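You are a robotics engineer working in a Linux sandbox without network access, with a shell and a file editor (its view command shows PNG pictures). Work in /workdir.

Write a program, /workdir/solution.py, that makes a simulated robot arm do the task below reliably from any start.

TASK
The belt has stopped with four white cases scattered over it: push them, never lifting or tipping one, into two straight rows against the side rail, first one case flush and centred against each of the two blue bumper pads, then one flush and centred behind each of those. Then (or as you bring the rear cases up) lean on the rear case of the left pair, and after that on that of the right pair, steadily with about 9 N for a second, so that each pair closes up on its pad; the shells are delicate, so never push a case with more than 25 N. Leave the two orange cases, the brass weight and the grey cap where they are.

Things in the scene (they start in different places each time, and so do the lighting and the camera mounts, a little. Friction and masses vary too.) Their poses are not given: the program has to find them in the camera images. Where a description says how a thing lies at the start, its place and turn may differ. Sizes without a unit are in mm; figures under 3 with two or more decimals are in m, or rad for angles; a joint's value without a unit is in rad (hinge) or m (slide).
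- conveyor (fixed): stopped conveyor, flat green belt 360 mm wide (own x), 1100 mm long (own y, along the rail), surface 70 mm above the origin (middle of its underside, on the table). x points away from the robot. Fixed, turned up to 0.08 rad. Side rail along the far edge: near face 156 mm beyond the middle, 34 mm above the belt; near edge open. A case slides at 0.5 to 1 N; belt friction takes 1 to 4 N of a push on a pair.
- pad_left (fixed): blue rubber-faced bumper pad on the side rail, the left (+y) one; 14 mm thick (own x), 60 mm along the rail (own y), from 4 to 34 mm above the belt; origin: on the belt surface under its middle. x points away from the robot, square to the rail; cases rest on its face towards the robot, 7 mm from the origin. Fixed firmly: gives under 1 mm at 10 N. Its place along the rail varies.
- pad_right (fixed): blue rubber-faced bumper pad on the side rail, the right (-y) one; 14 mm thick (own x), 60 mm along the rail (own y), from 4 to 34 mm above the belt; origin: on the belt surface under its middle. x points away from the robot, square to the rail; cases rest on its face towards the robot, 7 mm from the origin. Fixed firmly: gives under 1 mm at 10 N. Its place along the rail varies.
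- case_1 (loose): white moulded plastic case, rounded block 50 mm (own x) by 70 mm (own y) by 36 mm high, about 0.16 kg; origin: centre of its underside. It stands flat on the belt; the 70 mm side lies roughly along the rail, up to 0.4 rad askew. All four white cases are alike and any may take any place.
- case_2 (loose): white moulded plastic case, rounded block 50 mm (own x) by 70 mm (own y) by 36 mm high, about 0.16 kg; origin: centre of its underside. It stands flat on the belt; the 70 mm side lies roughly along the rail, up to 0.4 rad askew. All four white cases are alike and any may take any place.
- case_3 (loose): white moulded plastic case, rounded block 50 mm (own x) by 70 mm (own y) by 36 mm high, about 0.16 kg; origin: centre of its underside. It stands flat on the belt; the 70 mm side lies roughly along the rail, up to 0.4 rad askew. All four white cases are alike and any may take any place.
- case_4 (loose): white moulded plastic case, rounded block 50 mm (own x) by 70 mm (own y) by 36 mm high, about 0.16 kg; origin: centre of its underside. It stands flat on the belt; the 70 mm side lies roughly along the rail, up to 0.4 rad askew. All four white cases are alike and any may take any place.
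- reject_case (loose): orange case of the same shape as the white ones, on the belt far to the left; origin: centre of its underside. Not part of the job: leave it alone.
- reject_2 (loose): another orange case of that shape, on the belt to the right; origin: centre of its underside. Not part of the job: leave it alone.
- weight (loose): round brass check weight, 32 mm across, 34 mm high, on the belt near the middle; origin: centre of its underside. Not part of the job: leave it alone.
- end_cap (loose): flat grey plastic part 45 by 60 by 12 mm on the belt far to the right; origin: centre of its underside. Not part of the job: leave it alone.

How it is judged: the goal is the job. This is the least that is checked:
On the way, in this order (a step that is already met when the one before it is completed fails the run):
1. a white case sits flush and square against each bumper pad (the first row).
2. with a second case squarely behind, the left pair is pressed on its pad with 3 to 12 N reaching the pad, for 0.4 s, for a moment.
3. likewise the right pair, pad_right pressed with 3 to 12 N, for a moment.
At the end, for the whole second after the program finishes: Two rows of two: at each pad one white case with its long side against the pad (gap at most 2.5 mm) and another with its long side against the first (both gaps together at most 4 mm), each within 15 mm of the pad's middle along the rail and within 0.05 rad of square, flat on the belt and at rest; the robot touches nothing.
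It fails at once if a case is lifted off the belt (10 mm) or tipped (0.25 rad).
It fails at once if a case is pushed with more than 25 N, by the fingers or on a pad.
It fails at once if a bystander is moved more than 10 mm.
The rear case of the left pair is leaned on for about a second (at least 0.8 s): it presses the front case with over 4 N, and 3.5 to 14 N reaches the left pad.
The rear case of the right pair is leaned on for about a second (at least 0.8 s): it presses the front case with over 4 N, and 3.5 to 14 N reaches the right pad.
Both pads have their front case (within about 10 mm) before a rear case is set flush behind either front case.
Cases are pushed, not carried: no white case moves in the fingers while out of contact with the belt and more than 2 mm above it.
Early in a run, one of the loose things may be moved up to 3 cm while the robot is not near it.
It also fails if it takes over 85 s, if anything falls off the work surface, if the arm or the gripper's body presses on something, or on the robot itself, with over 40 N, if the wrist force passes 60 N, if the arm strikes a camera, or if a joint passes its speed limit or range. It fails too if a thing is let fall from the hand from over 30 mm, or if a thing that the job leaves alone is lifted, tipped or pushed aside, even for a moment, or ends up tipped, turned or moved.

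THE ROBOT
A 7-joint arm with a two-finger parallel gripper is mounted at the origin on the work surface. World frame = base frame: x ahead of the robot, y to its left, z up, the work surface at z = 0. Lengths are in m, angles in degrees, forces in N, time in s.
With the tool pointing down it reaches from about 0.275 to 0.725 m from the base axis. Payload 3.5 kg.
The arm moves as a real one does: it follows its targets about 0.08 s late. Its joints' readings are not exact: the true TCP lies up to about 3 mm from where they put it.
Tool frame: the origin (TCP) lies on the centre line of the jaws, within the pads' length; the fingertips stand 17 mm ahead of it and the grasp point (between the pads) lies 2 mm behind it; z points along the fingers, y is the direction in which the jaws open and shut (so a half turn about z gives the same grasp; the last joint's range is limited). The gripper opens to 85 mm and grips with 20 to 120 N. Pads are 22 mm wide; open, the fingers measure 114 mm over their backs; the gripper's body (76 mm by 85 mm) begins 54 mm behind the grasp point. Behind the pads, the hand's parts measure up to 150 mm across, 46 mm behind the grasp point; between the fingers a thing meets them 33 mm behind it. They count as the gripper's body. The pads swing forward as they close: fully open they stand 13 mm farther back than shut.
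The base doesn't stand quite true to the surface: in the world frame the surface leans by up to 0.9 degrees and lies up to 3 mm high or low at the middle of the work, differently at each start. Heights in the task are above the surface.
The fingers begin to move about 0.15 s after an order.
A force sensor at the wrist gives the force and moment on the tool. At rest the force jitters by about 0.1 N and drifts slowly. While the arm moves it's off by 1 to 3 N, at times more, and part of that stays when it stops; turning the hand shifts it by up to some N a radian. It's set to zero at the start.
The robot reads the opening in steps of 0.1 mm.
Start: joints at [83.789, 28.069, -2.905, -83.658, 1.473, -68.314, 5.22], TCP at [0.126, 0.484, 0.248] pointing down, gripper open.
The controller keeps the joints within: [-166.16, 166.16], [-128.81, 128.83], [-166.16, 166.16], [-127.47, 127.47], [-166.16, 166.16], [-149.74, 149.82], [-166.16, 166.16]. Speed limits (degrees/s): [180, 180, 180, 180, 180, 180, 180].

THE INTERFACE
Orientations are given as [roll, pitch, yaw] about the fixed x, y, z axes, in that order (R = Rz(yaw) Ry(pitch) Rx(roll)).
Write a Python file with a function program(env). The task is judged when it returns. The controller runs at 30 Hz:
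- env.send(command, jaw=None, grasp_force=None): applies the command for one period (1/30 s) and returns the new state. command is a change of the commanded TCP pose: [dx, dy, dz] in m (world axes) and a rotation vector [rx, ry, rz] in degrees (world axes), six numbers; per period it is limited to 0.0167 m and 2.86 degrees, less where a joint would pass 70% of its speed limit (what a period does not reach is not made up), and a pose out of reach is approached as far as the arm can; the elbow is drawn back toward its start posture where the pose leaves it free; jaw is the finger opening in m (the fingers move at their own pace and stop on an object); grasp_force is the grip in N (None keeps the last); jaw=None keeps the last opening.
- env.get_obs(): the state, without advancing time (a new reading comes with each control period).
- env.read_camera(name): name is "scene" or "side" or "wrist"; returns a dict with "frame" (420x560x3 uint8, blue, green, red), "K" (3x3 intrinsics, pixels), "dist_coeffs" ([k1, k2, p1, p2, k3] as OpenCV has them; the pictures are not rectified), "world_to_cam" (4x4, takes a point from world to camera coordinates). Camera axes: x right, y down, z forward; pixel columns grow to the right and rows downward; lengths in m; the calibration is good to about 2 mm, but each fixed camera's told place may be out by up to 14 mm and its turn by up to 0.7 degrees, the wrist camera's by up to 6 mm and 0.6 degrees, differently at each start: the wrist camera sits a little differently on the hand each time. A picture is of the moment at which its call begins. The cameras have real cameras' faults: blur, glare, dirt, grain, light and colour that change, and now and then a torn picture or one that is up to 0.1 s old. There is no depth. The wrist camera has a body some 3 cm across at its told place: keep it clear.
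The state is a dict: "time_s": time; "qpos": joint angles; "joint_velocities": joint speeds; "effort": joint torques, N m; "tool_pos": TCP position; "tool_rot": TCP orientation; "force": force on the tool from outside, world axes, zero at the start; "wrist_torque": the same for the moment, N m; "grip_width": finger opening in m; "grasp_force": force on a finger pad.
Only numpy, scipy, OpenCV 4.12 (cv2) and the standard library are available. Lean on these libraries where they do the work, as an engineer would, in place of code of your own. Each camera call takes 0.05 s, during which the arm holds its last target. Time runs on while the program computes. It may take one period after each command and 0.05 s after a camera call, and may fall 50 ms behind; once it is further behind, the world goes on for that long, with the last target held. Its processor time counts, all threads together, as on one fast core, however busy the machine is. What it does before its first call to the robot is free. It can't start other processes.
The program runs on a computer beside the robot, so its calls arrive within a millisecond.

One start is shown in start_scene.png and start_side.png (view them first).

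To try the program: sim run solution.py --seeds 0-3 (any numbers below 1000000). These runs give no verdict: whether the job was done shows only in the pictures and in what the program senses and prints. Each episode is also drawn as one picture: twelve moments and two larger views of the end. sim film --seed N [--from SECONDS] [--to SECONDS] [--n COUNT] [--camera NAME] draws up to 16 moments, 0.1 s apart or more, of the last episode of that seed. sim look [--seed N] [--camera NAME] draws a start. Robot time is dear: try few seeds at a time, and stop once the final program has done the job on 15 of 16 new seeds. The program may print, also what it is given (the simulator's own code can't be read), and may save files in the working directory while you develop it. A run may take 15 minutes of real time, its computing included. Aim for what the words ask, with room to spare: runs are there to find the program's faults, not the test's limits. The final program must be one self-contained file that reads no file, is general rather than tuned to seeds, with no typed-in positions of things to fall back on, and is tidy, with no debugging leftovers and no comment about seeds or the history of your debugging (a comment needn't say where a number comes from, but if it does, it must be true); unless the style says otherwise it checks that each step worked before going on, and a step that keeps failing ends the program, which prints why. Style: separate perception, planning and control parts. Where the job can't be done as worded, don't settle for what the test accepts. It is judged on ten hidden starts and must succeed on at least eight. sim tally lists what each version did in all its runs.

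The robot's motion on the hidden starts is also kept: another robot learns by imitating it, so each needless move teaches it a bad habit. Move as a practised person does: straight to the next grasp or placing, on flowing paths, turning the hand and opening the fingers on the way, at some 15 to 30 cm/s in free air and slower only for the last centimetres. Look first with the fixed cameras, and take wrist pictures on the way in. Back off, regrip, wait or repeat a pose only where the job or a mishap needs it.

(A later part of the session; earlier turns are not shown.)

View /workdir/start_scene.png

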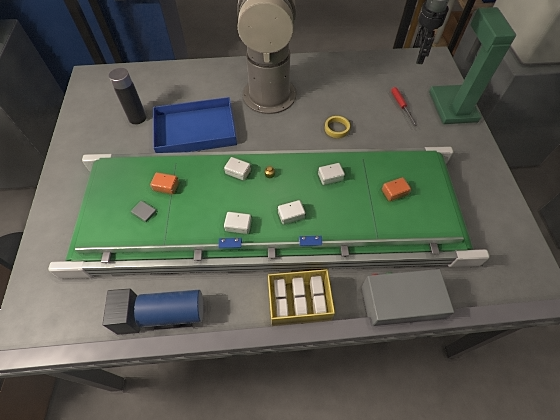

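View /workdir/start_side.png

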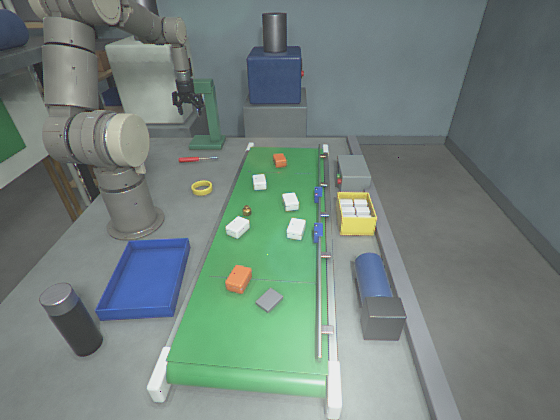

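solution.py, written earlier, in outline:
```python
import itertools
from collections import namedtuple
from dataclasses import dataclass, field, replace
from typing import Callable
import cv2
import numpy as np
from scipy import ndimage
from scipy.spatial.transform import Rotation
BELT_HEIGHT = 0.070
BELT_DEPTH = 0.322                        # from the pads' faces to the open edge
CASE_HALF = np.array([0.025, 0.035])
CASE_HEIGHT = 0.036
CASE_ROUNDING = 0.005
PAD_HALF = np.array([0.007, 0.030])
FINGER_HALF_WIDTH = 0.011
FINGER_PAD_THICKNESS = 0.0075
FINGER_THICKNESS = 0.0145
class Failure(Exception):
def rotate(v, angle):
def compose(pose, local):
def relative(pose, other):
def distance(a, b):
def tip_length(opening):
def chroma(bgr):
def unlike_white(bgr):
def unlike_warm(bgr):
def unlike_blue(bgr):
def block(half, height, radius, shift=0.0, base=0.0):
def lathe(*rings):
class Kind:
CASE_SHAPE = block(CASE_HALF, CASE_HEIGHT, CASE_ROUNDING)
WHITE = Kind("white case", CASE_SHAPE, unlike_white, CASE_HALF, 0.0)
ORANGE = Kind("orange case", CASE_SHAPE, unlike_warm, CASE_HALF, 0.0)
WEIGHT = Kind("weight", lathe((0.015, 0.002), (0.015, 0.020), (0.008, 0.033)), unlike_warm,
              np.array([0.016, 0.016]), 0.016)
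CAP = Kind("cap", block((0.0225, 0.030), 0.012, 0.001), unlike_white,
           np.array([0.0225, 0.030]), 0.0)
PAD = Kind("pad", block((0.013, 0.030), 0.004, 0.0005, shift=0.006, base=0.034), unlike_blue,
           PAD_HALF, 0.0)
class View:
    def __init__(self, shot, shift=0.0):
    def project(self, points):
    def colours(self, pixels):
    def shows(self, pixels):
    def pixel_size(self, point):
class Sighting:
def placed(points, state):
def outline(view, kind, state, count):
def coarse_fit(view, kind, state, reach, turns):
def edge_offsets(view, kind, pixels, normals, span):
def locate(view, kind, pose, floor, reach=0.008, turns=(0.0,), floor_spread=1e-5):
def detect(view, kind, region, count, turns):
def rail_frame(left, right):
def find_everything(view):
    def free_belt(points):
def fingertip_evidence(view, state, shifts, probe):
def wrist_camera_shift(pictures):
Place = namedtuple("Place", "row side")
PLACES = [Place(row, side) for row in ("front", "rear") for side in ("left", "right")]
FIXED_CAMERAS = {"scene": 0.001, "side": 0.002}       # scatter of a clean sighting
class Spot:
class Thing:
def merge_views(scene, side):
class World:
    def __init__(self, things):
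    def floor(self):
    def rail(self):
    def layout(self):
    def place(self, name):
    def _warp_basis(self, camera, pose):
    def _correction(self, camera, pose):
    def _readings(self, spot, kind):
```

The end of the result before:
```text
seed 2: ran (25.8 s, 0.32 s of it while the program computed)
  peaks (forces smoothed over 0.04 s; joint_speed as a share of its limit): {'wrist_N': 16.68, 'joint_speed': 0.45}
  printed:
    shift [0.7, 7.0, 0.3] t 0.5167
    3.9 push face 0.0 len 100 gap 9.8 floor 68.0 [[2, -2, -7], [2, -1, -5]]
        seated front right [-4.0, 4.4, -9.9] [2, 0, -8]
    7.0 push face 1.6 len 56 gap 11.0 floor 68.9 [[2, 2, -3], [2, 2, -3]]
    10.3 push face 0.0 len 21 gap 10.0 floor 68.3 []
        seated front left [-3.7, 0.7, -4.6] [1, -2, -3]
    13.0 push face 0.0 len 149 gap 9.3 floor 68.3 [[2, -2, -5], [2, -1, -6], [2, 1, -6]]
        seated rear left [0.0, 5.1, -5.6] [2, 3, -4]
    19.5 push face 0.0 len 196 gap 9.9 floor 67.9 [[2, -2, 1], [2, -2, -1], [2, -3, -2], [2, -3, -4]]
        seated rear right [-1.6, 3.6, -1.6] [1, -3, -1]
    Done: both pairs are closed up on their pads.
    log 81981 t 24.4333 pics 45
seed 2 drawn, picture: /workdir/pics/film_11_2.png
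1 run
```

View /workdir/pics/film_11_2.png

```bash
cd /workdir; cat > an.py <<'E'
import sys,pickle
from solution import *
D=pickle.load(open(f'runs/{sys.argv[1]}.pkl','rb')); L=D['log']
t=np.array([o['time_s'] for _,_,o in L]); P=np.array([o['tool_pos'] for _,_,o in L]); C=np.cumsum([c for _,c,_ in L],0)
yaw=np.array([o['tool_rot'][2] for _,_,o in L]); F=np.array([o['force'] for _,_,o in L]); Fh=np.c_[-rotate(F,-np.radians(yaw)),F[:,2]]
def plot(ys,lo,hi,step,name):
    im=np.full((260,1800,3),255,np.uint8)
    for g in np.arange(lo,hi,step):
        y=int(259-(g-lo)/(hi-lo)*259); cv2.line(im,(0,y),(1800,y),(220,)*3); cv2.putText(im,'%g'%round(g,3),(0,y),0,.4,(0,0,0))
    for s in range(int(t[-1])+1): cv2.putText(im,str(s),(int(s/t[-1]*1799),258),0,.35,(0,0,0))
    for y,c in zip(ys,[(0,0,255),(0,160,0),(255,0,0)]): cv2.polylines(im,[np.int32(np.c_[t/t[-1]*1799,259-(y-lo)/(hi-lo)*259])],False,c)
    cv2.putText(im,name,(60,14),0,.5,(0,0,0)); return im
V=np.r_[np.zeros((1,3)),np.diff(P,axis=0)/np.diff(t)[:,None]]
E=(C[:,:3]+P[1]-P)*1e3
cv2.imwrite('m.png',np.vstack([plot(Fh.T,-4,18,2,'force'),plot([np.linalg.norm(V,axis=1),P[:,2]],0,.5,.1,'speed,z'),plot(E.T,-10,10,2,'cmd-meas')]))
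if len(sys.argv)>2:
  for i,(ph,c,o) in enumerate(L):
    if i<14 or ph in('touch','withdraw') or (ph=='lean' and (L[i-25][0]!='lean' or i%8==0)) or L[min(i+5,len(L)-1)][0]=='touch' or L[i-6][0]=='withdraw': print(ph[:4],'%.2f'%t[i],'x%.1f'%(P[i,0]*1e3),E[i].round(1),Fh[i].round(1),o['tool_rot'][1].round(2))
ims=[]
for nm,i,cp,pp,rail,fl in D['ev']:
    c=D['shots'][i]; v=View(c,D['shift']); im=c['frame'].copy()
    for k,p in((WHITE,cp),(PAD,np.r_[pp[:2],rail[2]])):
        for q in outline(v,k,np.r_[p,fl],40)[1]: cv2.circle(im,tuple(np.round(q).astype(int)),1,(0,0,255),-1)
    ims.append(cv2.resize(im[:330,100:460],None,fx=1.25,fy=1.25))
if ims: cv2.imwrite('m.png',np.vstack([cv2.imread('m.png'),np.hstack((ims+[ims[0]*0]*4)[:4])]))
E
python3 an.py 81981 v
```

View /workdir/m.png

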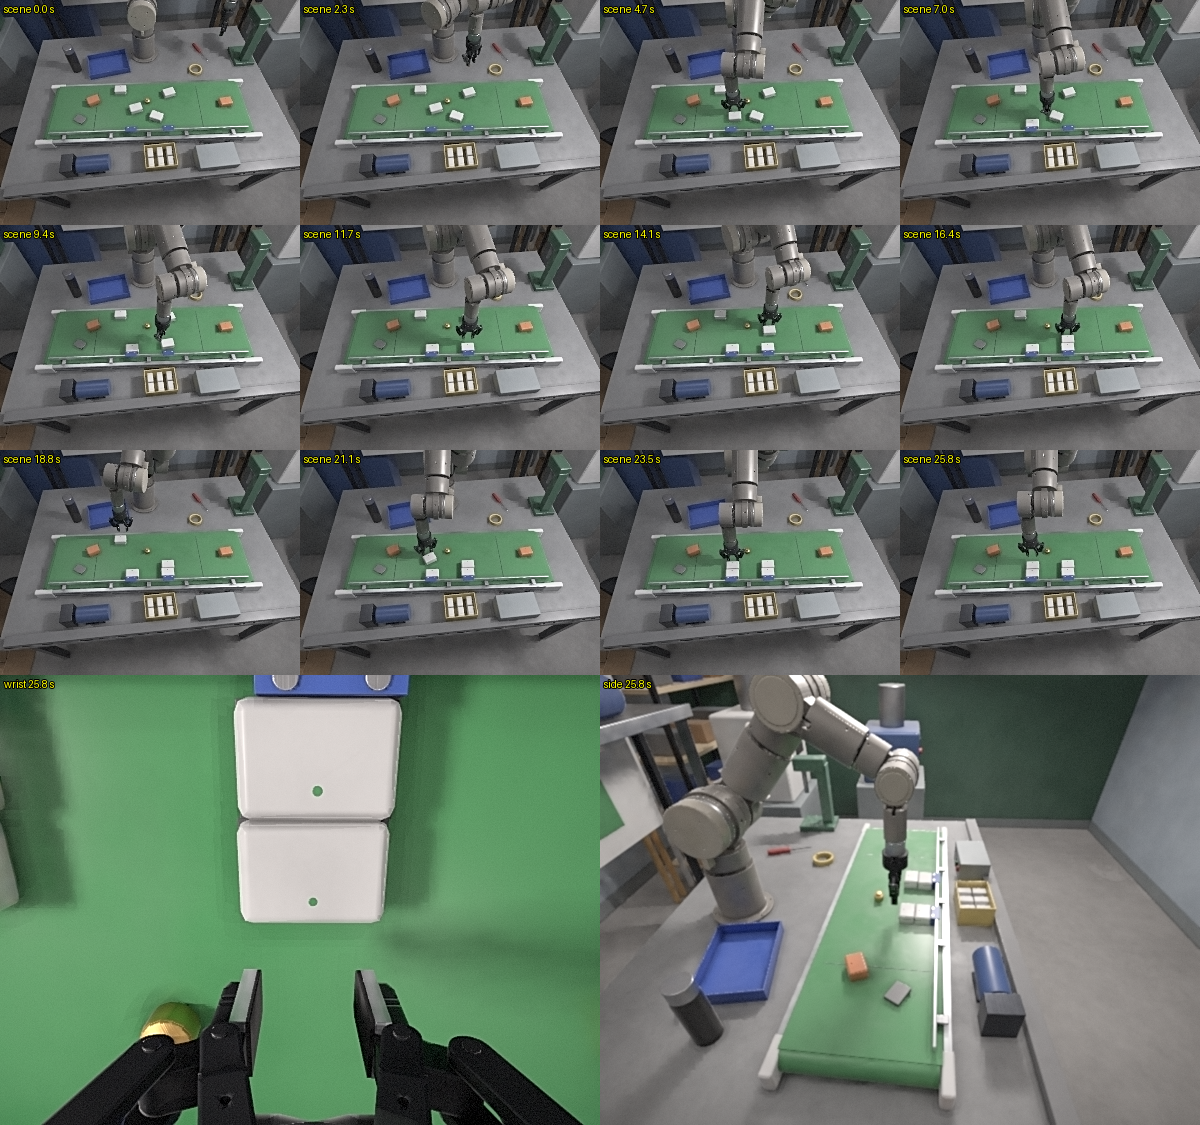

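```text
look 0.03 x124.0 [ 0. -0.  0.] [ 0.1 -0.1  0. ] 0.38
look 0.52 x124.0 [0. 0. 0.] [ 0.2  0.1 -0.1] 0.38
appr 0.55 x124.0 [-0. -0. -0.] [0.1 0.2 0.1] 0.38
appr 0.58 x124.0 [ 0.  -0.1 -0. ] [0.1 0.2 0. ] 0.38
appr 0.62 x124.0 [ 0.1 -0.2 -0. ] [ 0.1  0.1 -0. ] 0.38
appr 0.65 x124.0 [ 0.3 -0.4 -0. ] [-0.1 -0.  -0. ] 0.38
appr 0.68 x124.0 [ 0.5 -0.9 -0. ] [-0.2  0.2 -0.3] 0.38
appr 0.72 x124.3 [ 0.7 -1.3 -0.1] [-0.2  0.1  0.2] 0.38
appr 0.75 x124.9 [ 0.6 -1.8 -0.2] [ 0.5  0.1 -0.6] 0.37
appr 0.78 x125.7 [ 0.5 -2.6 -0.6] [ 0.9 -0.2  0.3] 0.32
appr 0.82 x126.6 [ 0.6 -3.8 -1.2] [0.2 0.3 0.7] 0.22
appr 0.85 x127.4 [ 0.9 -5.5 -1.8] [-0.1 -0.3  0.2] 0.09
appr 0.88 x128.2 [ 1.3 -7.  -2.4] [-0.4  0.6  0.9] -0.03
appr 0.92 x129.2 [ 2.  -8.  -2.6] [0.3 0.1 0.2] -0.08
push 5.20 x605.8 [ 0.7 -3.4 -1.4] [ 0.6  0.4 -0.9] 0.05
push 5.23 x606.6 [ 0.6 -3.  -1.6] [ 0.6  0.4 -0.5] 0.05
touc 5.37 x608.8 [ 0.2 -2.9 -2.1] [ 4.4 -0.2  2. ] 0.1
touc 5.40 x608.8 [ 0.5 -2.9 -2. ] [ 6.5 -0.8  5.4] 0.17
with 5.48 x608.8 [-0.  -2.7 -1.8] [ 9.1 -0.9  7.3] 0.26
with 5.52 x608.8 [-0.9 -2.6 -1.7] [ 9.2 -0.6  7.9] 0.28
with 5.55 x608.8 [-2.1 -2.5 -1.6] [ 8.  -0.7  7.3] 0.28
with 5.58 x608.7 [-3.2 -2.4 -1.5] [ 5.  -0.3  4.1] 0.23
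appr 5.68 x606.9 [-2.6 -2.9  1.6] [-0.2  0.6 -0.8] 0.07
appr 5.72 x605.7 [-1.5 -3.1  4.3] [ 0.4  0.7 -0.3] 0.13
appr 5.75 x605.1 [-0.9 -3.2  7.4] [ 0.2  0.8 -1.6] 0.16
appr 5.78 x604.7 [-0.5 -3.2 10.3] [-0.4  0.4 -0.8] 0.21
with 8.33 x637.2 [-1.9 -3.2 -2.4] [0.4 0.3 0.3] 0.04
with 8.37 x637.2 [-1.8 -3.7 -2.4] [0.3 0.1 0.1] 0.02
with 8.40 x637.1 [-1.7 -4.6 -2.3] [-0.1  0.4 -0.1] 0.01
with 8.43 x637.0 [-1.5 -5.4 -2.3] [ 0.3  0.6 -0.4] 0.0
appr 8.53 x637.0 [-1.3 -4.7  0.7] [ 0.1  0.9 -0.2] 0.03
appr 8.57 x636.7 [-1.  -3.8  3.6] [ 0.6  0.2 -1.1] 0.03
appr 8.60 x636.2 [-0.5 -3.2  7.4] [ 0.6  1.1 -1.5] 0.03
appr 8.63 x635.3 [ 0.3 -2.9 11.4] [ 1.   0.7 -2.2] 0.01
push 10.92 x620.6 [-0.5 -2.7 -2.5] [0.6 0.5 0.9] -0.06
push 10.95 x621.3 [-0.6 -2.6 -2.4] [0.3 0.8 0.2] -0.05
touc 11.08 x622.1 [-0.2 -2.8 -2.4] [6.1 0.  5.4] 0.12
touc 11.12 x622.1 [ 0.2 -2.7 -2.3] [ 7.8 -0.5  7. ] 0.15
with 11.20 x622.1 [-0.3 -2.6 -1.8] [ 7.6 -0.3  6.9] 0.23
with 11.23 x622.1 [-1.1 -2.5 -1.7] [8.1 0.1 6.6] 0.24
with 11.27 x622.1 [-2.3 -2.4 -1.7] [7.4 0.1 6.2] 0.24
with 11.30 x622.1 [-3.5 -2.4 -1.7] [4.  0.4 4. ] 0.19
appr 11.40 x620.1 [-2.9 -2.   1.3] [0.5 1.  0.1] 0.04
appr 11.43 x618.9 [-1.6 -1.8  4.1] [ 0.7  0.4 -0.5] 0.11
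appr 11.47 x618.2 [-1.  -2.   7.2] [ 0.2  0.9 -1.2] 0.15
appr 11.50 x617.7 [-0.5 -2.4 10.2] [-0.  -0.1 -1.9] 0.2
push 14.70 x565.5 [ 0.7 -2.8 -1.5] [ 0.3  0.4 -0.1] 0.06
push 14.73 x566.2 [ 0.6 -2.7 -1.6] [ 0.8  0.3 -0.3] 0.07
push 14.77 x566.9 [ 0.3 -2.7 -1.7] [ 1.1 -0.  -0.4] 0.07
push 14.80 x567.6 [ 0.1 -2.7 -1.9] [ 1.4  0.6 -0.4] 0.05
push 14.83 x568.3 [-0.3 -2.8 -2. ] [ 1.3  0.6 -0.3] 0.04
touc 14.87 x568.8 [-0.5 -2.9 -2.1] [ 0.6  0.5 -0.4] 0.02
touc 14.90 x569.2 [-0.6 -3.  -2.2] [ 0.7  0.5 -0.2] 0.02
touc 14.93 x569.5 [-0.5 -3.  -2.2] [ 1.2  0.4 -0.6] 0.01
touc 14.97 x569.8 [-0.5 -3.  -2.2] [ 1.2  0.5 -0. ] 0.02
touc 15.00 x570.1 [-0.5 -3.  -2.2] [ 1.3  0.3 -0.2] 0.02
touc 15.03 x570.4 [-0.5 -2.9 -2.2] [ 1.2  0.6 -0.2] 0.02
touc 15.07 x570.8 [-0.5 -2.9 -2.2] [ 1.2  0.1 -0. ] 0.02
touc 15.10 x571.2 [-0.6 -2.9 -2.2] [ 1.8 -0.4 -0.2] 0.01
touc 15.13 x571.6 [-0.6 -2.8 -2.2] [1.3 0.2 0.1] 0.01
touc 15.17 x571.9 [-0.7 -2.8 -2.2] [ 1.6  0.1 -0.2] 0.01
touc 15.20 x572.1 [-0.5 -2.8 -2.2] [ 3.1 -0.5  2.1] 0.03
lean 15.28 x572.1 [-0.4 -2.8 -2.2] [ 6.4 -0.5  5.3] 0.13
lean 15.32 x572.2 [-0.4 -2.8 -2.2] [ 7.  -0.5  5.4] 0.14
lean 15.35 x572.2 [-0.3 -2.8 -2.2] [ 7.9 -0.7  6.5] 0.15
lean 15.38 x572.2 [-0.3 -2.8 -2.2] [ 8.4 -1.   7.4] 0.16
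lean 15.42 x572.2 [-0.3 -2.8 -2.1] [ 8.4 -0.7  7.9] 0.17
lean 15.45 x572.2 [-0.3 -2.8 -2. ] [ 8.8 -0.5  8.2] 0.18
lean 15.48 x572.2 [-0.3 -2.8 -2. ] [ 9.6 -0.5  9. ] 0.2
lean 15.52 x572.2 [-0.3 -2.8 -1.9] [10.2 -0.6  9.6] 0.21
lean 15.55 x572.2 [-0.3 -2.8 -1.9] [10.9 -0.7 10.6] 0.22
lean 15.58 x572.2 [-0.3 -2.8 -1.9] [11.6 -0.5 10.6] 0.23
lean 15.62 x572.2 [-0.4 -2.8 -1.8] [11.8 -0.1 10.8] 0.24
lean 15.65 x572.2 [-0.4 -2.7 -1.7] [11.9 -0.4 10.7] 0.25
lean 15.68 x572.2 [-0.5 -2.7 -1.6] [12.2 -0.4 11.7] 0.26
lean 15.72 x572.2 [-0.5 -2.7 -1.6] [11.3 -0.2 10.6] 0.26
lean 15.75 x572.2 [-0.5 -2.7 -1.4] [10.2 -0.3  9.1] 0.27
lean 15.78 x572.2 [-0.5 -2.7 -1.3] [ 8.7 -0.4  7.7] 0.27
lean 15.82 x572.2 [-0.5 -2.7 -1.3] [ 8.  -0.6  7.1] 0.27
lean 15.85 x572.2 [-0.5 -2.7 -1.3] [ 7.6 -0.4  6.2] 0.27
lean 15.88 x572.2 [-0.4 -2.7 -1.3] [ 7.6 -0.5  6.5] 0.27
lean 15.92 x572.2 [-0.4 -2.7 -1.3] [ 7.9 -0.7  6.4] 0.28
lean 15.95 x572.2 [-0.4 -2.7 -1.3] [ 8.  -0.5  6.8] 0.28
lean 15.98 x572.2 [-0.4 -2.7 -1.3] [ 8.3 -0.6  7. ] 0.29
lean 16.02 x572.2 [-0.3 -2.7 -1.3] [ 8.6 -0.4  7.4] 0.29
lean 16.05 x572.2 [-0.3 -2.7 -1.3] [ 8.8 -0.6  7.5] 0.29
lean 16.08 x572.2 [-0.3 -2.7 -1.3] [ 8.9 -0.6  7.6] 0.3
lean 16.12 x572.2 [-0.3 -2.7 -1.3] [ 8.9 -0.6  7.7] 0.3
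lean 16.38 x572.2 [-0.2 -2.7 -1.3] [ 8.8 -0.7  7.5] 0.32
lean 16.65 x572.2 [-0.1 -2.7 -1.3] [ 9.4 -0.7  8. ] 0.32
lean 16.92 x572.2 [-0.1 -2.7 -1.3] [ 9.4 -0.7  8. ] 0.32
with 17.08 x572.2 [-0.2 -2.7 -1.3] [ 9.5 -0.8  8. ] 0.32
with 17.12 x572.2 [-0.7 -2.7 -1.3] [ 9.4 -0.9  8.1] 0.32
with 17.15 x572.2 [-1.7 -2.6 -1.3] [ 9.  -0.8  8. ] 0.31
with 17.18 x572.2 [-2.9 -2.6 -1.3] [ 7.  -0.3  5.9] 0.26
appr 17.28 x571.0 [-3.9 -2.1  1.8] [-0.2  0.1 -0. ] 0.06
appr 17.32 x569.6 [-2.5 -2.1  4.6] [ 0.7 -0.1 -0.2] 0.12
appr 17.35 x568.7 [-1.6 -2.4  7.8] [ 1.1 -1.2 -1.7] 0.16
appr 17.38 x567.9 [-0.9 -2.4 10.6] [ 0.4 -1.4 -1.1] 0.21
push 21.70 x555.0 [-0.3 -4.1 -0.7] [1.2 1.  1.4] 0.08
push 21.73 x555.7 [-0.4 -4.5 -0.5] [1.2 0.7 1.4] 0.11
push 21.77 x556.3 [-0.4 -4.8 -0.5] [0.8 0.  0.3] 0.13
push 21.80 x556.5 [-0.2 -4.5 -0.6] [ 0.6  0.6 -0.8] 0.15
push 21.83 x556.8 [-0.2 -4.3 -0.9] [ 0.3  1.3 -0.7] 0.13
touc 21.87 x557.3 [-0.2 -4.  -1.3] [ 0.4  1.4 -0.1] 0.11
touc 21.90 x557.7 [-0.3 -3.7 -1.5] [0.5 1.3 0.3] 0.09
touc 21.93 x558.1 [-0.4 -3.6 -1.5] [ 0.5  1.  -0.3] 0.08
touc 21.97 x558.4 [-0.4 -3.5 -1.6] [ 0.9  1.2 -0.2] 0.08
touc 22.00 x558.8 [-0.4 -3.5 -1.7] [ 0.3  0.9 -0.6] 0.07
touc 22.03 x559.2 [-0.5 -3.3 -1.9] [ 0.5  0.9 -0.3] 0.05
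touc 22.07 x559.3 [-0.2 -3.3 -2. ] [ 2.3  0.2 -0.9] 0.08
lean 22.15 x559.3 [-0.1 -3.3 -2. ] [ 5.4 -1.2  0.6] 0.16
lean 22.18 x559.3 [-0.1 -3.3 -1.9] [ 6.5 -1.6  2.1] 0.18
lean 22.22 x559.3 [-0.  -3.3 -1.9] [ 6.9 -2.1  2.4] 0.19
lean 22.25 x559.3 [-0.  -3.3 -1.9] [ 7.6 -2.3  3.8] 0.2
lean 22.28 x559.3 [ 0.  -3.3 -1.9] [ 8.2 -2.6  5.3] 0.22
lean 22.32 x559.3 [ 0.  -3.3 -1.9] [ 8.8 -2.8  6.3] 0.23
lean 22.35 x559.3 [ 0.  -3.3 -1.9] [ 9.5 -3.1  7.8] 0.24
lean 22.38 x559.3 [-0.  -3.2 -1.9] [ 9.7 -3.   8.6] 0.25
lean 22.42 x559.3 [-0.  -3.2 -1.8] [10.5 -2.7  8.6] 0.26
lean 22.45 x559.3 [-0.1 -3.2 -1.8] [11.1 -2.8  9.2] 0.27
lean 22.48 x559.3 [-0.1 -3.1 -1.7] [11.5 -2.9  9.4] 0.28
lean 22.52 x559.3 [-0.2 -3.1 -1.7] [12.1 -3.   9.8] 0.29
lean 22.55 x559.3 [-0.3 -3.1 -1.7] [13.  -3.2 11.2] 0.3
lean 22.58 x559.3 [-0.3 -3.1 -1.6] [12.3 -2.5 10.5] 0.31
lean 22.62 x559.3 [-0.4 -3.  -1.5] [10.9 -2.2  9.2] 0.31
lean 22.65 x559.3 [-0.4 -3.  -1.5] [ 9.5 -2.1  7.4] 0.3
lean 22.68 x559.3 [-0.4 -3.  -1.5] [ 8.6 -1.9  6.3] 0.3
lean 22.72 x559.3 [-0.4 -3.  -1.5] [ 7.7 -1.7  5.8] 0.3
lean 22.75 x559.3 [-0.4 -3.  -1.5] [ 7.7 -1.7  6. ] 0.3
lean 22.78 x559.3 [-0.4 -3.  -1.5] [ 8.2 -1.7  6.1] 0.29
lean 22.82 x559.3 [-0.4 -3.  -1.5] [ 8.2 -1.7  6.4] 0.3
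lean 22.85 x559.3 [-0.4 -3.  -1.5] [ 8.2 -1.8  6.3] 0.3
lean 22.88 x559.3 [-0.4 -3.  -1.5] [ 8.1 -1.8  6.3] 0.3
lean 22.92 x559.3 [-0.4 -3.  -1.5] [ 8.1 -1.9  6.4] 0.3
lean 22.95 x559.3 [-0.3 -3.  -1.5] [ 8.  -1.9  6.2] 0.31
lean 23.02 x559.3 [-0.3 -3.  -1.5] [ 8.4 -2.   6.7] 0.31
lean 23.28 x559.3 [-0.3 -3.  -1.5] [ 8.7 -2.   6.9] 0.31
lean 23.55 x559.3 [-0.3 -3.  -1.5] [ 8.7 -2.   6.8] 0.31
with 23.75 x559.3 [-0.4 -3.  -1.5] [ 8.6 -2.   6.9] 0.31
with 23.78 x559.3 [-0.9 -3.  -1.5] [ 8.6 -2.   7.1] 0.31
with 23.82 x559.3 [-1.9 -2.9 -1.5] [ 8.  -1.9  7.2] 0.29
with 23.85 x559.3 [-3.1 -2.8 -1.4] [ 5.7 -1.2  5. ] 0.24
with 23.88 x559.2 [-4.2 -2.7 -1.2] [ 2.5 -0.4  2. ] 0.15
with 23.92 x559.1 [-4.8 -2.6 -0.4] [-0.1  1.   0.3] 0.04
with 23.95 x558.1 [-4.1 -2.6  1.5] [ 0.1  1.  -0.3] 0.02
with 23.98 x556.8 [-2.7 -2.7  4.2] [ 1.5  0.9 -1. ] 0.08
with 24.02 x555.8 [-1.8 -2.8  7.4] [ 0.4  1.3 -1.4] 0.12
with 24.05 x555.1 [-1.  -3.  10.3] [-0.2  1.5 -1.7] 0.19
with 24.08 x553.9 [ 0.2 -3.2 12.6] [ 0.7  0.8 -2. ] 0.31
with 24.12 x553.1 [ 0.9 -3.2 13.8] [ 0.1 -0.4 -1.7] 0.4
with 24.15 x553.2 [ 0.8 -3.2 13.6] [ 0.3 -0.2 -1.3] 0.36
with 24.18 x553.8 [ 0.2 -3.  12.1] [-0.7 -0.1  0.1] 0.25
with 24.22 x554.5 [-0.5 -2.5  9.5] [-0.2  0.4  1.9] 0.1
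with 24.25 x555.2 [-1.2 -2.   6.2] [0.3 1.3 0.4] -0.03
with 24.28 x555.8 [-1.8 -1.7  2.7] [0.7 1.5 1.2] -0.15
with 24.32 x556.3 [-2.3 -1.7 -0.7] [0.4 1.4 1.1] -0.25
with 24.35 x556.7 [-2.7 -1.8 -3.2] [0.8 1.2 1.7] -0.31
with 24.38 x556.8 [-2.8 -2.  -4.2] [0.3 0.6 1.4] -0.32
```

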